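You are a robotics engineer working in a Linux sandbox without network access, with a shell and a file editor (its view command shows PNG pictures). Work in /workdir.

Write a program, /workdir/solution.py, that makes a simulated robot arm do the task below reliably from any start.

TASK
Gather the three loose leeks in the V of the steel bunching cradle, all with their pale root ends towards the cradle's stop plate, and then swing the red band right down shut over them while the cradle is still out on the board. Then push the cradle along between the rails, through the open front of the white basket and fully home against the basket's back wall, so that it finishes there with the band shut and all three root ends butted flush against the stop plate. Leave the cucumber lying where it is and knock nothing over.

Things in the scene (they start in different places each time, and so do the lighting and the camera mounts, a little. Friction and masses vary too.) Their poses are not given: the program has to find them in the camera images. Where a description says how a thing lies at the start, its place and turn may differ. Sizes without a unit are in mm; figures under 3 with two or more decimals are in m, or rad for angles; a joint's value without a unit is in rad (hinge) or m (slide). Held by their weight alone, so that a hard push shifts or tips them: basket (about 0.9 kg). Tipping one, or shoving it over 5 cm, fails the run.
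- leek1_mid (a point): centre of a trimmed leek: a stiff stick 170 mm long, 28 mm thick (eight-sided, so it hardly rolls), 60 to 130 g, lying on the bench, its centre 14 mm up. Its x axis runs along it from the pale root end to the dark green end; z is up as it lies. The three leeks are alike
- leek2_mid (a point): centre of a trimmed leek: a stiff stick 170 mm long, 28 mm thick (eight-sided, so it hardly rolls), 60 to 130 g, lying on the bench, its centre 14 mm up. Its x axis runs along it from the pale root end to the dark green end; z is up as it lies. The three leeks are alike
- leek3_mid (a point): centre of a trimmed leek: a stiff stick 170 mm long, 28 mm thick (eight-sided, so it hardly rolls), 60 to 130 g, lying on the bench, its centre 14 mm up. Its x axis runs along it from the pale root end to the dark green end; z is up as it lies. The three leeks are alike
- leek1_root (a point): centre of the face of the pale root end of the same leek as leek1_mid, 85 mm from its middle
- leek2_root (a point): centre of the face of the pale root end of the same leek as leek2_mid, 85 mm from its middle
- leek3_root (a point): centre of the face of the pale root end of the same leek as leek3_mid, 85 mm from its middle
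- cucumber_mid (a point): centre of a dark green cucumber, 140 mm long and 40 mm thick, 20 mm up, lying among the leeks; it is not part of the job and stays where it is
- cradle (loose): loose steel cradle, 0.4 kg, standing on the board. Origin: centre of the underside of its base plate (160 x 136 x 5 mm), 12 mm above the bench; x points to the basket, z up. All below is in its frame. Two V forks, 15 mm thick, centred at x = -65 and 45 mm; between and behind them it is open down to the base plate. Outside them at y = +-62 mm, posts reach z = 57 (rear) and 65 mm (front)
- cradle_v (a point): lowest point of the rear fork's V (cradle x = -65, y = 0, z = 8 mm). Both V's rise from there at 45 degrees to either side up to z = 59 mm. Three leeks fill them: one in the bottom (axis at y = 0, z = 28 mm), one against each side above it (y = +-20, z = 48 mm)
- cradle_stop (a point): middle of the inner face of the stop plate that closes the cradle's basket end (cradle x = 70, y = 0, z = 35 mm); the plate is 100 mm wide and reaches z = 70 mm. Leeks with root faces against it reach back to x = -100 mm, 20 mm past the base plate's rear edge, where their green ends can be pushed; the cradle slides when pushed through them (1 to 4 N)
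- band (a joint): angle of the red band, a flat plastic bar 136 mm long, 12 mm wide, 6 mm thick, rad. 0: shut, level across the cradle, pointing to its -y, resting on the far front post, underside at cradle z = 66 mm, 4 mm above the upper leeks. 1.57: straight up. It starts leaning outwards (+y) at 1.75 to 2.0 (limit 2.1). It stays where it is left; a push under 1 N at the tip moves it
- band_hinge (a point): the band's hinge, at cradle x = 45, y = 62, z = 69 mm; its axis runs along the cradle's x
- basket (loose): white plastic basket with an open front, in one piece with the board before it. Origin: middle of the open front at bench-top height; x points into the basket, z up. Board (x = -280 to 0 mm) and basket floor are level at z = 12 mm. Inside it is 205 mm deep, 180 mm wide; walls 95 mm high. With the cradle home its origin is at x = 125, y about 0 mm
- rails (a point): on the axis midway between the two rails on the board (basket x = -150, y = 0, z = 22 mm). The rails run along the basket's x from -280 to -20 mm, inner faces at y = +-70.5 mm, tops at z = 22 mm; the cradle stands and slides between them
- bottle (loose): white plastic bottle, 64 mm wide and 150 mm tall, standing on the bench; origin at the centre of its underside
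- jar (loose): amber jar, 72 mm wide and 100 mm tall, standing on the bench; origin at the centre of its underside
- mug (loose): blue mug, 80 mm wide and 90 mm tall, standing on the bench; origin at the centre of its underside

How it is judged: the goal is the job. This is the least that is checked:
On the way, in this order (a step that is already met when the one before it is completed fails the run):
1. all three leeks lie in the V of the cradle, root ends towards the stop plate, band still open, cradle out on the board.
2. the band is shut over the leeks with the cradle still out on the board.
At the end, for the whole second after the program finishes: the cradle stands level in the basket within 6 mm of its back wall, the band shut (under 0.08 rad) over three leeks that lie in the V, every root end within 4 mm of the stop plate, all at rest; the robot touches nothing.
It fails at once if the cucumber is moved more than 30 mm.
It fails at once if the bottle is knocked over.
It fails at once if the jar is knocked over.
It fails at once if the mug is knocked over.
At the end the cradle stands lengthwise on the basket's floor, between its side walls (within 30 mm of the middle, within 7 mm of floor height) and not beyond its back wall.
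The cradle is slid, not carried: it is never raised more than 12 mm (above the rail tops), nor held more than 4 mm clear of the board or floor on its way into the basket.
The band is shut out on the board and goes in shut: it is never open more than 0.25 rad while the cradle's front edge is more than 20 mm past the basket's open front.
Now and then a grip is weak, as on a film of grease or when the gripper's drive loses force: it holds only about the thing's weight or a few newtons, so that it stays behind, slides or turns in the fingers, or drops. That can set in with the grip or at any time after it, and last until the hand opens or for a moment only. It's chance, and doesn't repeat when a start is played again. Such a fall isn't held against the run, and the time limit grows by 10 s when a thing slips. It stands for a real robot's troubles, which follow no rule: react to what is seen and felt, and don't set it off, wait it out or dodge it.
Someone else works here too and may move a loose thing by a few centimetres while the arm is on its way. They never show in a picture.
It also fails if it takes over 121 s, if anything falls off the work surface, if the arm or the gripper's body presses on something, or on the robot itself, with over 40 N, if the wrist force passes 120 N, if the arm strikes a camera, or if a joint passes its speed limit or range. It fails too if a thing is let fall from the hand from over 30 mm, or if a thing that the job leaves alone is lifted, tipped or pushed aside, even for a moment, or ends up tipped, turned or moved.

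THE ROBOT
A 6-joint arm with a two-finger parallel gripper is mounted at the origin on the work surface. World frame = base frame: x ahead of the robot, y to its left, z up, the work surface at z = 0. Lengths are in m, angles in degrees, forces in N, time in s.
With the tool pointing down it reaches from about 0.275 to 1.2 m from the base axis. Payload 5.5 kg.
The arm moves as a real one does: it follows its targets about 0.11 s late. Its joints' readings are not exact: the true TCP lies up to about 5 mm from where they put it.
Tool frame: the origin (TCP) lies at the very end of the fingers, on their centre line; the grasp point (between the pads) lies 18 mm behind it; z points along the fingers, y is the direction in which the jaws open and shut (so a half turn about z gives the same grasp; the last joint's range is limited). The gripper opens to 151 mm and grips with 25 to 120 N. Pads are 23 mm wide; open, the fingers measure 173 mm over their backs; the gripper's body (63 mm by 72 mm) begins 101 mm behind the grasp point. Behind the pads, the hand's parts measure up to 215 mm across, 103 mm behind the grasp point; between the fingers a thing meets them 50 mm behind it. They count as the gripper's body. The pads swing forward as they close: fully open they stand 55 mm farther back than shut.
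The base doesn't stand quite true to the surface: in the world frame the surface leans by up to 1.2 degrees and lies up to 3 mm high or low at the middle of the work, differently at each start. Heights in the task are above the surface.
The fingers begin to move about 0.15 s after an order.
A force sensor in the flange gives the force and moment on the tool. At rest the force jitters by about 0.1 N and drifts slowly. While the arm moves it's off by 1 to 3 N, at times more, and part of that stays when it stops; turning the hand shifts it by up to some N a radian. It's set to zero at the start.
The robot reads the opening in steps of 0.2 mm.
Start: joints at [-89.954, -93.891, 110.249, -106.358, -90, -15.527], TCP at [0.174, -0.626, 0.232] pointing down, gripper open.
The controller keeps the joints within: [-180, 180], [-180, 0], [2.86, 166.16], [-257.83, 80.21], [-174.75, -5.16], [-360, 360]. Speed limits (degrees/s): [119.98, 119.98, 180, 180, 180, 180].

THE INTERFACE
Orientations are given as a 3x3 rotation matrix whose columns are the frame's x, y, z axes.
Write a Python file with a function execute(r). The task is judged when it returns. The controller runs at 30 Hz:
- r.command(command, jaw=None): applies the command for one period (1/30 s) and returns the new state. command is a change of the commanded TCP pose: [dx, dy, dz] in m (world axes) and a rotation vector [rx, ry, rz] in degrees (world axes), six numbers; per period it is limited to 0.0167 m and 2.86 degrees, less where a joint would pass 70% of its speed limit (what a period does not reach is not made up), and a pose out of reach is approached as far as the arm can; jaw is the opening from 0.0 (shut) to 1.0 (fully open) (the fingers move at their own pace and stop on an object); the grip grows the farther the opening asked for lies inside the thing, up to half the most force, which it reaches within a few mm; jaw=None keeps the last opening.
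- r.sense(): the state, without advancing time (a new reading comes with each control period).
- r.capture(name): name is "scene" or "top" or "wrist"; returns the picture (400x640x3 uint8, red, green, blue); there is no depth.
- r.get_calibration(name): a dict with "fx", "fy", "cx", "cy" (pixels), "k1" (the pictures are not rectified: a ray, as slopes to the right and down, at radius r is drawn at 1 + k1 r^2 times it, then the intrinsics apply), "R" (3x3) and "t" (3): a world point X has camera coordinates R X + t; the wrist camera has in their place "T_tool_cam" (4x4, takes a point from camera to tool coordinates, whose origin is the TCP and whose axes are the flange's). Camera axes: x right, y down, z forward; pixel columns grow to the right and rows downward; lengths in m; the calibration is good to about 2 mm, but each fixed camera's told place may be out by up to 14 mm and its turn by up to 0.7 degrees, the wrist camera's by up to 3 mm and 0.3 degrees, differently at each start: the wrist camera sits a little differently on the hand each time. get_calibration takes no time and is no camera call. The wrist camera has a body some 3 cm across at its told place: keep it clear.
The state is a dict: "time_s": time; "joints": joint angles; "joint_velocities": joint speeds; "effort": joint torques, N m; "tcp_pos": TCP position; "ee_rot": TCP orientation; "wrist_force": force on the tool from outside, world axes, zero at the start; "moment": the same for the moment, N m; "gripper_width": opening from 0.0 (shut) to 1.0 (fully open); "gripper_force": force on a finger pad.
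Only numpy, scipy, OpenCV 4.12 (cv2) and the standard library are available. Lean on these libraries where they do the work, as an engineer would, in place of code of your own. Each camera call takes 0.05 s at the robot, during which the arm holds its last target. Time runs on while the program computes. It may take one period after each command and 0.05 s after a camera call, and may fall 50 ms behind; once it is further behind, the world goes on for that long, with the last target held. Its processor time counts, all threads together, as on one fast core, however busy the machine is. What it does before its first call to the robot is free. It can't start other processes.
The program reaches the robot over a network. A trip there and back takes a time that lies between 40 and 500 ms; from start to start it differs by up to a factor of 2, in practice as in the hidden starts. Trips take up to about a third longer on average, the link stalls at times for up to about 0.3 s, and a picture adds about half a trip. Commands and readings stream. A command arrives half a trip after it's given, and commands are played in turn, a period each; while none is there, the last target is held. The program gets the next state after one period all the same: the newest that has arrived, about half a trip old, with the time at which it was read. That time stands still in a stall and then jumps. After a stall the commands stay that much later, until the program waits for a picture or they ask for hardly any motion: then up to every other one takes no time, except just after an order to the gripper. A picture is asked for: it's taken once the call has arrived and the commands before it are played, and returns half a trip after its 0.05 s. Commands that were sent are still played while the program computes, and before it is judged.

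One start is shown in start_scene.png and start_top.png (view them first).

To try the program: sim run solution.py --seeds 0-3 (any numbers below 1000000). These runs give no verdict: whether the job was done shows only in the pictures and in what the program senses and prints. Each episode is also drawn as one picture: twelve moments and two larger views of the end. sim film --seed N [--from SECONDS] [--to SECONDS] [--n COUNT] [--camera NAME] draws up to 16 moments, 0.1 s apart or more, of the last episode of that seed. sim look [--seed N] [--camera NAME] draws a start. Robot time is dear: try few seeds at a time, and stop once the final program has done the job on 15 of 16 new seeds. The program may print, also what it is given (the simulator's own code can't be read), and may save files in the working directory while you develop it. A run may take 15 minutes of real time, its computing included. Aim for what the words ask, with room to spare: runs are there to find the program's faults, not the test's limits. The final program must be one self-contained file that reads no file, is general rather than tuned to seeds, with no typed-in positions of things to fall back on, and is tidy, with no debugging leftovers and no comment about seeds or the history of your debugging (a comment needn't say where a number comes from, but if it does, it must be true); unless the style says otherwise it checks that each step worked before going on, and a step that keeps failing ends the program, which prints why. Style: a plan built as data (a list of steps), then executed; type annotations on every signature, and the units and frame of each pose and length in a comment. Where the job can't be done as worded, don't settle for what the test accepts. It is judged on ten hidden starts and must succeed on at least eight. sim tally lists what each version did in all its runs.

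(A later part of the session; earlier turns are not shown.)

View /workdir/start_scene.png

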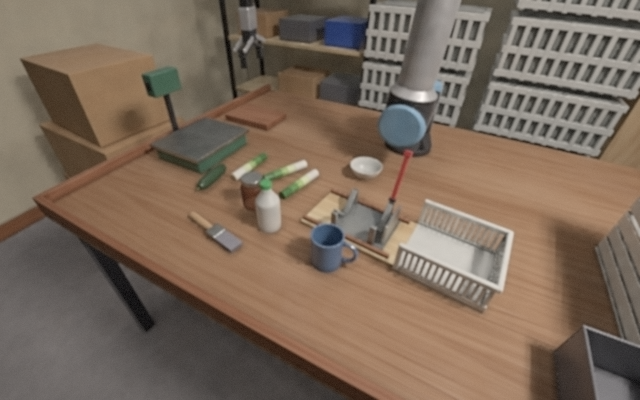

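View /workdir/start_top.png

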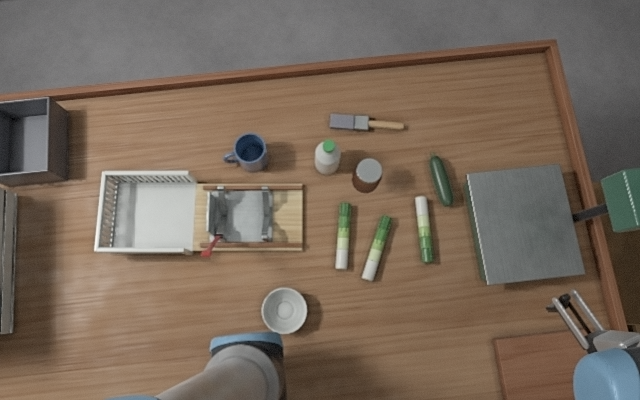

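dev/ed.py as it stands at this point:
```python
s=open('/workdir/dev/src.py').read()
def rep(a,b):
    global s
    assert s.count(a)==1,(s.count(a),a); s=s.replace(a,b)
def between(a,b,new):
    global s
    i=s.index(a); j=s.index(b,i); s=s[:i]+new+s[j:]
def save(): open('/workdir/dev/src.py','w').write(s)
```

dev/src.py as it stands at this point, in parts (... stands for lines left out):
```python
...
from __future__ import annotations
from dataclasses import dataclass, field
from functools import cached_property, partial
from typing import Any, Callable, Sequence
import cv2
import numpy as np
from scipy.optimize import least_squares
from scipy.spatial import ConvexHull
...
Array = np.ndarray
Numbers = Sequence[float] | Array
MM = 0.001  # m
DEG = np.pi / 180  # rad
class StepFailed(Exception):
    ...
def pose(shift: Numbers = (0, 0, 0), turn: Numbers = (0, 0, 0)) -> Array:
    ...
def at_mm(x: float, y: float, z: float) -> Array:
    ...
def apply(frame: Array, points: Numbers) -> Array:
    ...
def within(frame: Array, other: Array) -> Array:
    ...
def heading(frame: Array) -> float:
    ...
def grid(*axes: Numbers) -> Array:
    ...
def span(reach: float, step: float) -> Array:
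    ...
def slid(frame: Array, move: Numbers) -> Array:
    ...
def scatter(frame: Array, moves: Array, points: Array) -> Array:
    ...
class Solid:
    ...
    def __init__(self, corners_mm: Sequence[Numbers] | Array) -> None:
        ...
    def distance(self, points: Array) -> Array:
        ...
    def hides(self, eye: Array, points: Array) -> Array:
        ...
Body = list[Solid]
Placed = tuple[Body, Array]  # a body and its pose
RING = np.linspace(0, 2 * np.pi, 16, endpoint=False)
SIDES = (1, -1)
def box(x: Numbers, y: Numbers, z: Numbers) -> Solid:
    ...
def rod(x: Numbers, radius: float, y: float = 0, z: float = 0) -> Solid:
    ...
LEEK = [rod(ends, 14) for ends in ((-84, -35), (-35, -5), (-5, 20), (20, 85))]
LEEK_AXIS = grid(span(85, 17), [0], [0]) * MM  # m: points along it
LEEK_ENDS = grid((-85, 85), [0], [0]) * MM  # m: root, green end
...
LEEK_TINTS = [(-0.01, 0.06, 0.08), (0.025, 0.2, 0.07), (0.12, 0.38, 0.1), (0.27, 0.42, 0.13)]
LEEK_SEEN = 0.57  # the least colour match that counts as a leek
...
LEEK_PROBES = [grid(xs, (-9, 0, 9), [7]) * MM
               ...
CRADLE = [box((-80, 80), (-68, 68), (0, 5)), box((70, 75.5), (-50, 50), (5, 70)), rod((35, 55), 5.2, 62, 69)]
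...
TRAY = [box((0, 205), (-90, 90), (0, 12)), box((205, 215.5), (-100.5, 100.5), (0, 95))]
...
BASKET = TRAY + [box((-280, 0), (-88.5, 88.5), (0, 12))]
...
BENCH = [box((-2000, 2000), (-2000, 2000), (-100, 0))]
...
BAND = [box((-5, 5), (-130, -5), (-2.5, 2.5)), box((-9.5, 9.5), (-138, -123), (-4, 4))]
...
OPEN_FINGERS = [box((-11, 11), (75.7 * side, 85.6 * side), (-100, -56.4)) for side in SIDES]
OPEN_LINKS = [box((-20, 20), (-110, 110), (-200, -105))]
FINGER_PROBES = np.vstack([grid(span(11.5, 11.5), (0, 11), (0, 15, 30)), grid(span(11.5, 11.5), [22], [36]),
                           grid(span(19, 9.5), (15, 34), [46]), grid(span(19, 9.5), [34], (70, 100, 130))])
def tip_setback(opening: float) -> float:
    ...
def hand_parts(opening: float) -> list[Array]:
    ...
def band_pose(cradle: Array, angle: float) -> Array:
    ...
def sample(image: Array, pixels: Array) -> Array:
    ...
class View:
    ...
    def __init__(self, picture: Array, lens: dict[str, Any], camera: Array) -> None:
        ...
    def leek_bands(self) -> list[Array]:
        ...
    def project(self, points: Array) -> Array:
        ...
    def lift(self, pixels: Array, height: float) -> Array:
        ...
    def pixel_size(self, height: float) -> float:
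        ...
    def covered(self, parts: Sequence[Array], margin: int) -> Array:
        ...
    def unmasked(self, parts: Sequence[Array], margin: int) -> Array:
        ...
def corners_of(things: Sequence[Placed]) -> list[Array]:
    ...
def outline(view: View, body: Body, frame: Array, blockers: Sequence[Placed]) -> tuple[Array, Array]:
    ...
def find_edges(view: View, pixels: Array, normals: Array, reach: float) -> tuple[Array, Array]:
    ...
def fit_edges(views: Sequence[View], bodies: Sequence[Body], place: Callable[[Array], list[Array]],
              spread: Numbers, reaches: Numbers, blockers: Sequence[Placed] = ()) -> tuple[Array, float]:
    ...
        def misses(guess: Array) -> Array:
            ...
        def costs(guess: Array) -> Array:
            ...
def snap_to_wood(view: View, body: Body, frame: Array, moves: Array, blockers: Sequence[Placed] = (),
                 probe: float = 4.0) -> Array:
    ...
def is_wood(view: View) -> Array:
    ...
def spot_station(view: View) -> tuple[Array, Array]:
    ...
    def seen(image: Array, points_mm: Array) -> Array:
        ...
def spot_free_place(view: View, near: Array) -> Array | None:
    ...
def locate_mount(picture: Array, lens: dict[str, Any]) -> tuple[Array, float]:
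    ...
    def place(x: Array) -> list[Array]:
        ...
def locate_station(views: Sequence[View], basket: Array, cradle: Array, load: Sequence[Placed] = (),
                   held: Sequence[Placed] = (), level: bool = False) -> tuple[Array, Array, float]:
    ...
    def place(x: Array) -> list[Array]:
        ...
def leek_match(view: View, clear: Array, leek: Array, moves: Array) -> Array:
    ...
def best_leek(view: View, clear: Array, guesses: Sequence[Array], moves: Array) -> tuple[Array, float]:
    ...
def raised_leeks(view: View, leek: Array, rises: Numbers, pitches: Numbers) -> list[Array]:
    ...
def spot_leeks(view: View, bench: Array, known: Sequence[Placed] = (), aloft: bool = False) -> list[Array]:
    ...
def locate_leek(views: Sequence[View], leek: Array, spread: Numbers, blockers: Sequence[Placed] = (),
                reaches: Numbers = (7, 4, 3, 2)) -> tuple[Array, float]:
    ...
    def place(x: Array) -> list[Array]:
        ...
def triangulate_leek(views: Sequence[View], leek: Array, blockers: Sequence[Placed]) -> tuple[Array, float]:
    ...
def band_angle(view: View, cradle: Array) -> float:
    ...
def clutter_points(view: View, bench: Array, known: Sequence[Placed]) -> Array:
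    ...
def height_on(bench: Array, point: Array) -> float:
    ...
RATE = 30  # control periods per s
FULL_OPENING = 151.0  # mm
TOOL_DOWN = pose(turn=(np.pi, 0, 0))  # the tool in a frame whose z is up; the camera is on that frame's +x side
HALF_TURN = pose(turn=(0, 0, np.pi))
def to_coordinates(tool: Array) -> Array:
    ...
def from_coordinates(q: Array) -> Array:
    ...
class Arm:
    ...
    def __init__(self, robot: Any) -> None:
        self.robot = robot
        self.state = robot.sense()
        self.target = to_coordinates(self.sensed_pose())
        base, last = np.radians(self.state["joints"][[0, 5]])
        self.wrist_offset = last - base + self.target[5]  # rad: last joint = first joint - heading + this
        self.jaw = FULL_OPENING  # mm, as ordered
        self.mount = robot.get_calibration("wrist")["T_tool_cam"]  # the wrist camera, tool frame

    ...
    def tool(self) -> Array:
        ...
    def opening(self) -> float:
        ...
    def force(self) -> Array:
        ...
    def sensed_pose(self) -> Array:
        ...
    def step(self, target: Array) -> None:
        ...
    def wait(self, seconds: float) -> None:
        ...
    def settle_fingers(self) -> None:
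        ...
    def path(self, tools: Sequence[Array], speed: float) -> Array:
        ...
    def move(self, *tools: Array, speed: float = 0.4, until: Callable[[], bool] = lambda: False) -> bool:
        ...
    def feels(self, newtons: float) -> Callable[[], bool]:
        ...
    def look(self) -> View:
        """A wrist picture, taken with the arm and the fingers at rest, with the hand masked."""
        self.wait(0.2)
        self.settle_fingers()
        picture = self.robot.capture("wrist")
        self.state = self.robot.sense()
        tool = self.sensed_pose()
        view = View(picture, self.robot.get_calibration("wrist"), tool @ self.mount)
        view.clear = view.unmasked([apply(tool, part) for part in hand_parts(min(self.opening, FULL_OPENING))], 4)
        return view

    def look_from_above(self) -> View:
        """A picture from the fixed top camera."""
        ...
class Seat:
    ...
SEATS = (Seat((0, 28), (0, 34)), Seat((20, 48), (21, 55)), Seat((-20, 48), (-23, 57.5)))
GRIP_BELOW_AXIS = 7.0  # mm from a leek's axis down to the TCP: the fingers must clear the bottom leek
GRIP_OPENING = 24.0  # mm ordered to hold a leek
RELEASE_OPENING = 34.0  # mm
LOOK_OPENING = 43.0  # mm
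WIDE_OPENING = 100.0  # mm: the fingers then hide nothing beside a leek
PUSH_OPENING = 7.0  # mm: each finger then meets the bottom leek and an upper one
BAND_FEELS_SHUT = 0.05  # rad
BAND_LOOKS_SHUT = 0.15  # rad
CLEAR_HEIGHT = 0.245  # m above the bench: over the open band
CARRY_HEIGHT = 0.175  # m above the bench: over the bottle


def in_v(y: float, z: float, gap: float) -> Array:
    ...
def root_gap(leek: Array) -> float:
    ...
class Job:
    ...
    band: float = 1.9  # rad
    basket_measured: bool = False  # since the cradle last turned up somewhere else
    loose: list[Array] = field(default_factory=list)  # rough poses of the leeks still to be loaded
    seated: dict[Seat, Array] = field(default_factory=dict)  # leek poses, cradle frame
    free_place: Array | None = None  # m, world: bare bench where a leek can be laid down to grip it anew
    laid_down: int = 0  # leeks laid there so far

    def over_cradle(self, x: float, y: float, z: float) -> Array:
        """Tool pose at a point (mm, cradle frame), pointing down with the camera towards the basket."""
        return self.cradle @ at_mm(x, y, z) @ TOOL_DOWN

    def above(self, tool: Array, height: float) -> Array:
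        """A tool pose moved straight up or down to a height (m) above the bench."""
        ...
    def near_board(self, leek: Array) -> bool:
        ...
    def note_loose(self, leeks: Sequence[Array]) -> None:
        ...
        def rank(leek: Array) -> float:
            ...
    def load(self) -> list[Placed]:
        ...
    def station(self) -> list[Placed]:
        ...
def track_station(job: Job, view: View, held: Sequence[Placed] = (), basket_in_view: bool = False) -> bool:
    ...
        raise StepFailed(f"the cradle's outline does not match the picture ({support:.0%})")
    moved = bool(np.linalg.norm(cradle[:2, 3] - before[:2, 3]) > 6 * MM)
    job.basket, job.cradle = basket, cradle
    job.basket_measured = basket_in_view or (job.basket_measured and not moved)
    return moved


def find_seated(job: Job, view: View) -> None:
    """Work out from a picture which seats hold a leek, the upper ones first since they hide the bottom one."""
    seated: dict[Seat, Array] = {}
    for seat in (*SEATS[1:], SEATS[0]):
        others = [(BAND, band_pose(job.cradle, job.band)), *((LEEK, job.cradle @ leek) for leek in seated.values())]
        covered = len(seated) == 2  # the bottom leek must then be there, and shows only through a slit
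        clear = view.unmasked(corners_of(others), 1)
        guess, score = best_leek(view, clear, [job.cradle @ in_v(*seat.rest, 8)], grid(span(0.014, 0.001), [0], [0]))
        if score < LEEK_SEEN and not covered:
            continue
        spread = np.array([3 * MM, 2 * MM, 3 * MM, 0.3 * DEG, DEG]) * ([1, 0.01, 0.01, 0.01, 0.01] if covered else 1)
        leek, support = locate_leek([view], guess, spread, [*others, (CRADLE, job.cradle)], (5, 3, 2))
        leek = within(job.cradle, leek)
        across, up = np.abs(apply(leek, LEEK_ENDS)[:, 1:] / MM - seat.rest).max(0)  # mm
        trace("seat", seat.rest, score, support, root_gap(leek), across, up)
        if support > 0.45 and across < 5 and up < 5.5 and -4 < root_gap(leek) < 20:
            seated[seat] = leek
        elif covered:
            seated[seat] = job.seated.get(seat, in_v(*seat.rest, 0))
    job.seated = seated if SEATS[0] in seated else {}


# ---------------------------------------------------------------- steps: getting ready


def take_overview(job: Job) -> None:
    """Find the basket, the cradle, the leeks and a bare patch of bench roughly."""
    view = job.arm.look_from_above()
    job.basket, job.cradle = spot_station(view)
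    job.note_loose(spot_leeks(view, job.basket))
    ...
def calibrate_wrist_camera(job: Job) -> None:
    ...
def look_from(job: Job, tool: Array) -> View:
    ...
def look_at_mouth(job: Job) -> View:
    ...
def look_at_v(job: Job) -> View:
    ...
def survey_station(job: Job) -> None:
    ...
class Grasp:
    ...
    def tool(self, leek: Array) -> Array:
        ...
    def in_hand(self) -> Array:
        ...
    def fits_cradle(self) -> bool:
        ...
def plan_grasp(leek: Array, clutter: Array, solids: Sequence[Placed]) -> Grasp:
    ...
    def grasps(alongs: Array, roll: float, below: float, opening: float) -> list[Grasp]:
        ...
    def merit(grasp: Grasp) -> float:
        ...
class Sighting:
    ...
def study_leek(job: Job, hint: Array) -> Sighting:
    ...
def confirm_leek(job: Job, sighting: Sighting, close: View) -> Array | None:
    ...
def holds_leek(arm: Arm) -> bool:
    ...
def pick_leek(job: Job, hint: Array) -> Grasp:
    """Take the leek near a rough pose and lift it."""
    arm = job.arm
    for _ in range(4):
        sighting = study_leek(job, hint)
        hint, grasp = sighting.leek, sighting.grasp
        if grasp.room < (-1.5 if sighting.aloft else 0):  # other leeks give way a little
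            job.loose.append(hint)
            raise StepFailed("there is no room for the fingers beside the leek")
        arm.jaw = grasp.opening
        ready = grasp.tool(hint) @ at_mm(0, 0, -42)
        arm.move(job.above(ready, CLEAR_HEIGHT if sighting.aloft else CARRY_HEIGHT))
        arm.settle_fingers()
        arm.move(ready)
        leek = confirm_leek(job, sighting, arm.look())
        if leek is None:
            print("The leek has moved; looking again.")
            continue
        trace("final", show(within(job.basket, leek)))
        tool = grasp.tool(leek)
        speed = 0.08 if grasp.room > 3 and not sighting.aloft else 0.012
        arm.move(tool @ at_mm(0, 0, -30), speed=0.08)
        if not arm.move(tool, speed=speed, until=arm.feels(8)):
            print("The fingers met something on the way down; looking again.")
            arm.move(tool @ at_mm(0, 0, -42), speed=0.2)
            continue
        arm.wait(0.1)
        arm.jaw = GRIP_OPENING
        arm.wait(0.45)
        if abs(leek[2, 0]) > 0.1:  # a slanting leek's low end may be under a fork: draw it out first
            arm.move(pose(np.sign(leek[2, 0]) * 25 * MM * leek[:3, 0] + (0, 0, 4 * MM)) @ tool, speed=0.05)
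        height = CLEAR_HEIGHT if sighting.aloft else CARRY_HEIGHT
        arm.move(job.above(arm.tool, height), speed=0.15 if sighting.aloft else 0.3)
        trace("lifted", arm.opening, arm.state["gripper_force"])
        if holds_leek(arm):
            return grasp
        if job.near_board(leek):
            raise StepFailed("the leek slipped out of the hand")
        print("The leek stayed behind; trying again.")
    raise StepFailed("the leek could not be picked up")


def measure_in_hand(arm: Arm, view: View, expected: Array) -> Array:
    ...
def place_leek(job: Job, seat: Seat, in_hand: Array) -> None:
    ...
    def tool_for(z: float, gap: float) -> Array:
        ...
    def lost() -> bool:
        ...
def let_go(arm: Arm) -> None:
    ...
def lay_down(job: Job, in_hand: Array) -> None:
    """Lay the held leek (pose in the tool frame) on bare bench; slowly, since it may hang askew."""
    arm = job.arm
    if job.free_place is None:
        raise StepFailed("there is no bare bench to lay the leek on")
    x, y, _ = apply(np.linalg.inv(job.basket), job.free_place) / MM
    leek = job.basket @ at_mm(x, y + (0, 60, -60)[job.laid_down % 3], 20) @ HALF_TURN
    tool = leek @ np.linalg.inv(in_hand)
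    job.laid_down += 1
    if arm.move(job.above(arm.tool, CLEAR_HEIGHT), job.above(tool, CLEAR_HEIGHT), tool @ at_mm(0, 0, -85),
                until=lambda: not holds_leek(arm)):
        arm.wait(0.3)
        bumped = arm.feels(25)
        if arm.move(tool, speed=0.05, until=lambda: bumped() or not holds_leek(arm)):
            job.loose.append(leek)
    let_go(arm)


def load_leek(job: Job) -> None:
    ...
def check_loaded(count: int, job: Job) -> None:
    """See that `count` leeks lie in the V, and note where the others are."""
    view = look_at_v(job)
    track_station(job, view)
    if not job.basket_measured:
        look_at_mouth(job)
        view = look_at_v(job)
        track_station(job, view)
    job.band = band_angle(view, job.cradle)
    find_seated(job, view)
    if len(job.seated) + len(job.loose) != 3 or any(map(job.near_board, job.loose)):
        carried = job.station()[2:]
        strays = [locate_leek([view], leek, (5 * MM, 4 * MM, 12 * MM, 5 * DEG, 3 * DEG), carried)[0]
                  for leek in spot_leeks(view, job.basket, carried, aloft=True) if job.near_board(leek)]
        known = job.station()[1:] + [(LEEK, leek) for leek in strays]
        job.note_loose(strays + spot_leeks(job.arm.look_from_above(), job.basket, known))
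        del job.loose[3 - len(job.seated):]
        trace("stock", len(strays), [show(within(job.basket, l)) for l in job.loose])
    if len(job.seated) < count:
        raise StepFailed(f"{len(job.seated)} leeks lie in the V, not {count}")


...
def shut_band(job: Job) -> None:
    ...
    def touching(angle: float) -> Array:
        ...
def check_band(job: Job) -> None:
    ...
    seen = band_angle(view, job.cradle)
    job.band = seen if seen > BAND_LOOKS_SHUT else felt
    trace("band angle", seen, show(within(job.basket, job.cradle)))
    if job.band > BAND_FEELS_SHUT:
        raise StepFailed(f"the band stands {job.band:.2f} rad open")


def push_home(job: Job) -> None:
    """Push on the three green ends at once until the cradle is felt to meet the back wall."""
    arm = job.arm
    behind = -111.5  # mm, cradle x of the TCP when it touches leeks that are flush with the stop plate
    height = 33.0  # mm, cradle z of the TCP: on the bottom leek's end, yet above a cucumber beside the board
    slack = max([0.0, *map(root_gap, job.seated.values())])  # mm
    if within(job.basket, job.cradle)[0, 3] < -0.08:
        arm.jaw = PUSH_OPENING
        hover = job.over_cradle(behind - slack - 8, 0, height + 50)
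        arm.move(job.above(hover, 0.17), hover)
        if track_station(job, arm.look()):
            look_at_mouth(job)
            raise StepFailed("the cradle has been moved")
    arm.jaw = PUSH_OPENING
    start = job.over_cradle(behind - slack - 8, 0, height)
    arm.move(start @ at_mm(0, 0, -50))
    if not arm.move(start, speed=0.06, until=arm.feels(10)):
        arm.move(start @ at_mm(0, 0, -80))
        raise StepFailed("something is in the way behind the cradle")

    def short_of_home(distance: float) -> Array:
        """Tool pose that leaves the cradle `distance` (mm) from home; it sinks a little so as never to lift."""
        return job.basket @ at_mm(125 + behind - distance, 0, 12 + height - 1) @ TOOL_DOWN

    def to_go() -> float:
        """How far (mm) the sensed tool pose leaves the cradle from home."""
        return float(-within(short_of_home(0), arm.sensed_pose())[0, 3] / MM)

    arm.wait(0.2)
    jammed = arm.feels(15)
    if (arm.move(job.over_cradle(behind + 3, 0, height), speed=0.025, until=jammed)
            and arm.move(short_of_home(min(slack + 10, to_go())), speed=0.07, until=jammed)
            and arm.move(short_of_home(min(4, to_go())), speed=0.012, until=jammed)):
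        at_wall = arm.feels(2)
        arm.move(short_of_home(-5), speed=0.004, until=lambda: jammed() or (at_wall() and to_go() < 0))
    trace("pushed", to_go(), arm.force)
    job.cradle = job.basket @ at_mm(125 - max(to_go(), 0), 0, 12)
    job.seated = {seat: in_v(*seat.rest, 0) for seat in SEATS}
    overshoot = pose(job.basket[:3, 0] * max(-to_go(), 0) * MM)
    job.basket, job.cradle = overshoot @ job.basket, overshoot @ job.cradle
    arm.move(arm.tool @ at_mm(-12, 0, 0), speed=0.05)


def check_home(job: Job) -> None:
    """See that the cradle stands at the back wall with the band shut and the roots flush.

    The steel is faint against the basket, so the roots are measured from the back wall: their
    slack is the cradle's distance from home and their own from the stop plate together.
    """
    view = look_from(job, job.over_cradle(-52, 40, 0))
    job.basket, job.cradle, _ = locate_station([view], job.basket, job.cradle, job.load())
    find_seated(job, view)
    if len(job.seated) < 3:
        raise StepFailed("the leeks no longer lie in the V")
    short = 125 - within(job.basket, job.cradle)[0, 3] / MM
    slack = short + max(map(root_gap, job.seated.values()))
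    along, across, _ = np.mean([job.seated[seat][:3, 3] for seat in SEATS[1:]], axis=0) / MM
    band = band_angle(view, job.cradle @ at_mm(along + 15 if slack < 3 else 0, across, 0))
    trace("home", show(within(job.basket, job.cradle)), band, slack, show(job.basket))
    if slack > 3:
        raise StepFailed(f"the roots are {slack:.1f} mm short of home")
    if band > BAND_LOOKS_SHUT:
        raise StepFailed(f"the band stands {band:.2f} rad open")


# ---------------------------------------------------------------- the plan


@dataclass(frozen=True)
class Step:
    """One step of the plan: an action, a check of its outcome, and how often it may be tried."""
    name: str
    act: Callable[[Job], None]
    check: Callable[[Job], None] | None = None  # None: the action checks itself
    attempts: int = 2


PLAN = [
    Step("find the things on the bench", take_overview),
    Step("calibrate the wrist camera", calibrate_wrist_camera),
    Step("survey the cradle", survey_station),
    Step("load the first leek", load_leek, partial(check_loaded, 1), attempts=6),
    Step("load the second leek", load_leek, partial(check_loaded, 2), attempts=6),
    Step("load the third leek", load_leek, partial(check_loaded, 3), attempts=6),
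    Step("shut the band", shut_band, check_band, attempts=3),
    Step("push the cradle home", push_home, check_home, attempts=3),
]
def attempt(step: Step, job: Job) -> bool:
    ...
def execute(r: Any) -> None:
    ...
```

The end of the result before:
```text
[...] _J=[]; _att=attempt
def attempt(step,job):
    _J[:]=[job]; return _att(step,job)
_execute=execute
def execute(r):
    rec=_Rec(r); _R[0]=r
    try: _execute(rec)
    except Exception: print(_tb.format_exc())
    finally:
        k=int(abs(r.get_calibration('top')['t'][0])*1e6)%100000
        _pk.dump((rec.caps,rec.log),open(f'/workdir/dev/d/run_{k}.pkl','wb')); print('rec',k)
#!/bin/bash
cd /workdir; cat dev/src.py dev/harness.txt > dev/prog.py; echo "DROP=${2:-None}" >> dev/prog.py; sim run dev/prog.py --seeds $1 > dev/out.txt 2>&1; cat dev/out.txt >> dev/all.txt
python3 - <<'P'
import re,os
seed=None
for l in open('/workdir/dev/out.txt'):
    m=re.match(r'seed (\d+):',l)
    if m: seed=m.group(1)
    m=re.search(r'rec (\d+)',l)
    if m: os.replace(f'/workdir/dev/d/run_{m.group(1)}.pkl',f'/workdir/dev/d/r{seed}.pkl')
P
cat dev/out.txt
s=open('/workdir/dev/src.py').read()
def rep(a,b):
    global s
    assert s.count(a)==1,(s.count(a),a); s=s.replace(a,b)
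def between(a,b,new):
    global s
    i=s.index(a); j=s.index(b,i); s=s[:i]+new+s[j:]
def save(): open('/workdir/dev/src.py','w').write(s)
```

```bash
cd /workdir/dev && python3 - <<'E'
from ed import *
between('def find_seated(','# ---------------------------------------------------------------- steps: getting ready','''def find_seated(job: Job, view: View) -> None:
    """Work out from a picture which seats hold a leek, the upper ones first since they hide the bottom one."""
    seated: dict[Seat, Array] = {}
    for seat in (*SEATS[1:], SEATS[0]):
        others = [(BAND, band_pose(job.cradle, job.band)), *((LEEK, job.cradle @ leek) for leek in seated.values())]
        implied = seat is SEATS[0] and bool(seated)  # an upper leek can only lie on a bottom one
        clear = view.unmasked(corners_of(others), 1)
        guess, score = best_leek(view, clear, [job.cradle @ in_v(*seat.rest, 14)], grid(span(0.02, 0.001), [0], [0]))
        if score < LEEK_SEEN and not implied:
            continue
        spread = np.array([3 * MM, 2 * MM, 3 * MM, 0.3 * DEG, DEG])
        if len(seated) == 2:  # it shows only through a slit
            spread[1:] /= 100
        leek, support = locate_leek([view], guess, spread, [*others, (CRADLE, job.cradle)], (5, 3, 2))
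        leek = within(job.cradle, leek)
        across, up = np.abs(apply(leek, LEEK_ENDS)[:, 1:] / MM - seat.rest).max(0)  # mm
        trace("seat", seat.rest, score, support, root_gap(leek), across, up)
        if support > 0.45 and across < 5 and up < 5.5 and -4 < root_gap(leek) < LONGEST_GAP:
            seated[seat] = leek
        elif implied:
            seated[seat] = job.seated.get(seat, in_v(*seat.rest, 0))
    job.seated = seated


''')
rep('''BAND_FEELS_SHUT = 0.05''','''PUSH_FROM = -111.5  # mm, cradle x of the TCP when it touches leeks that are flush with the stop plate
PUSH_HEIGHT = 33.0  # mm, cradle z of the TCP: on the bottom leek's end, yet above a cucumber beside the board
LONGEST_GAP = 32.0  # mm from a root to the stop plate: any more, and the leek is off the front fork
BANDING_GAP = 8.0  # mm from a root to the stop plate: up to this, the final push closes it
BAND_FEELS_SHUT = 0.05''')
rep('''        self.target = to_coordinates(self.sensed_pose())
        base, last''','''        self.start = self.sensed_pose()  # the tool's pose where the arm hides nothing from the top camera
        self.target = to_coordinates(self.start)
        base, last''')
rep('''        tool = self.sensed_pose()
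        view = View(picture''','''        tool = self.sensed_pose()
        behind = to_coordinates(tool) - self.target
        behind[5] = (behind[5] + np.pi) % (2 * np.pi) - np.pi
        trace("behind", behind[:3] / MM, behind[3:] / DEG)
        if np.linalg.norm(behind[:3]) > 1.5 * MM or np.linalg.norm(behind[3:]) > 0.4 * DEG:
            self.target = self.target + behind  # the controller cut some commands short
        view = View(picture''')
rep('''            print("The fingers met something on the way down; looking again.")
            arm.move(tool @ at_mm(0, 0, -42), speed=0.2)
            continue
''','''            arm.move(tool @ at_mm(0, 0, -42), speed=0.2)
            job.loose.append(hint)
            raise StepFailed("the fingers met something on the way down")
''')
rep('''    job.laid_down += 1
''','''    job.laid_down += 1
    job.loose.append(leek)
''')
rep('''        if arm.move(tool, speed=0.05, until=lambda: bumped() or not holds_leek(arm)):
            job.loose.append(leek)
''','''        arm.move(tool, speed=0.05, until=lambda: bumped() or not holds_leek(arm))
''')
rep('''        job.note_loose(strays + spot_leeks(job.arm.look_from_above(), job.basket, known))
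''','''        job.note_loose(strays + spot_leeks(job.arm.look_from_above(), job.basket, known))
        if not job.loose and len(job.seated) < 3:  # the arm may be hiding one
            job.arm.move(job.above(job.arm.start, CLEAR_HEIGHT))
            job.note_loose(spot_leeks(job.arm.look_from_above(), job.basket, known))
''')
between('def push_home(','    def short_of_home','''def reach_green_ends(job: Job) -> None:
    """Lower the fingers just behind the hindmost green end, having seen that the cradle is still there."""
    arm = job.arm
    arm.jaw = PUSH_OPENING
    start = partial(job.over_cradle, PUSH_FROM - job.slack - 8, 0)
    hover = start(PUSH_HEIGHT + 50)
    arm.move(job.above(hover, max(0.17, arm.tool[2, 3] if job.band > BAND_LOOKS_SHUT else 0)), hover)
    if within(job.basket, job.cradle)[0, 3] < -0.08 and track_station(job, arm.look()):
        look_at_mouth(job)
        raise StepFailed("the cradle has been moved")
    if not arm.move(start(PUSH_HEIGHT), speed=0.06, until=arm.feels(10)):
        arm.move(start(PUSH_HEIGHT + 80))
        raise StepFailed("something is in the way behind the cradle")
    arm.wait(0.2)


def butt_roots(job: Job) -> None:
    """Slide up to the stop plate any leek that came to lie too far back for the band to hold it."""
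    arm = job.arm
    if job.slack > BANDING_GAP:
        reach_green_ends(job)
        arm.move(job.over_cradle(PUSH_FROM - 1, 0, PUSH_HEIGHT), speed=0.025, until=arm.feels(15))
        arm.move(arm.tool @ at_mm(-12, 0, 0), speed=0.05)
        check_loaded(3, job)
    if job.slack > BANDING_GAP:
        raise StepFailed(f"a root lies {job.slack:.0f} mm from the stop plate")


def push_home(job: Job) -> None:
    """Push on the three green ends at once until the cradle is felt to meet the back wall."""
    arm = job.arm
    reach_green_ends(job)

''')
rep('at_mm(125 + behind - distance, 0, 12 + height - 1)','at_mm(125 + PUSH_FROM - distance, 0, 12 + PUSH_HEIGHT - 1)')
rep('''    arm.wait(0.2)
    jammed = arm.feels(15)
    if (arm.move(job.over_cradle(behind + 3, 0, height), speed=0.025, until=jammed)
            and arm.move(short_of_home(min(slack + 10, to_go()))''','''    jammed = arm.feels(15)
    if (arm.move(job.over_cradle(PUSH_FROM + 3, 0, PUSH_HEIGHT), speed=0.025, until=jammed)
            and arm.move(short_of_home(min(job.slack + 10, to_go()))''')
rep('''    def over_cradle(self''','''    @property
    def slack(self) -> float:
        """The longest distance (mm) from a seated leek's root to the stop plate."""
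        return max([0.0, *map(root_gap, self.seated.values())])

    def over_cradle(self''')
rep('''    Step("shut the band"''','''    Step("bring the roots up to the stop plate", butt_roots),
    Step("shut the band"''')
save()
E
grep -n "behind" src.py
```

```text
99:        """Which points lie behind this part as seen from `eye` (m, the thing's frame)."""
164:    """How far (mm) the fingertips stand behind the TCP at an opening (mm): they swing on 80 mm links."""
655:        behind = to_coordinates(tool) - self.target
656:        behind[5] = (behind[5] + np.pi) % (2 * np.pi) - np.pi
657:        trace("behind", behind[:3] / MM, behind[3:] / DEG)
658:        if np.linalg.norm(behind[:3]) > 1.5 * MM or np.linalg.norm(behind[3:]) > 0.4 * DEG:
659:            self.target = self.target + behind  # the controller cut some commands short
1024:        print("The leek stayed behind; trying again.")
1197:    """Lower the fingers just behind the hindmost green end, having seen that the cradle is still there."""
1208:        raise StepFailed("something is in the way behind the cradle")
```

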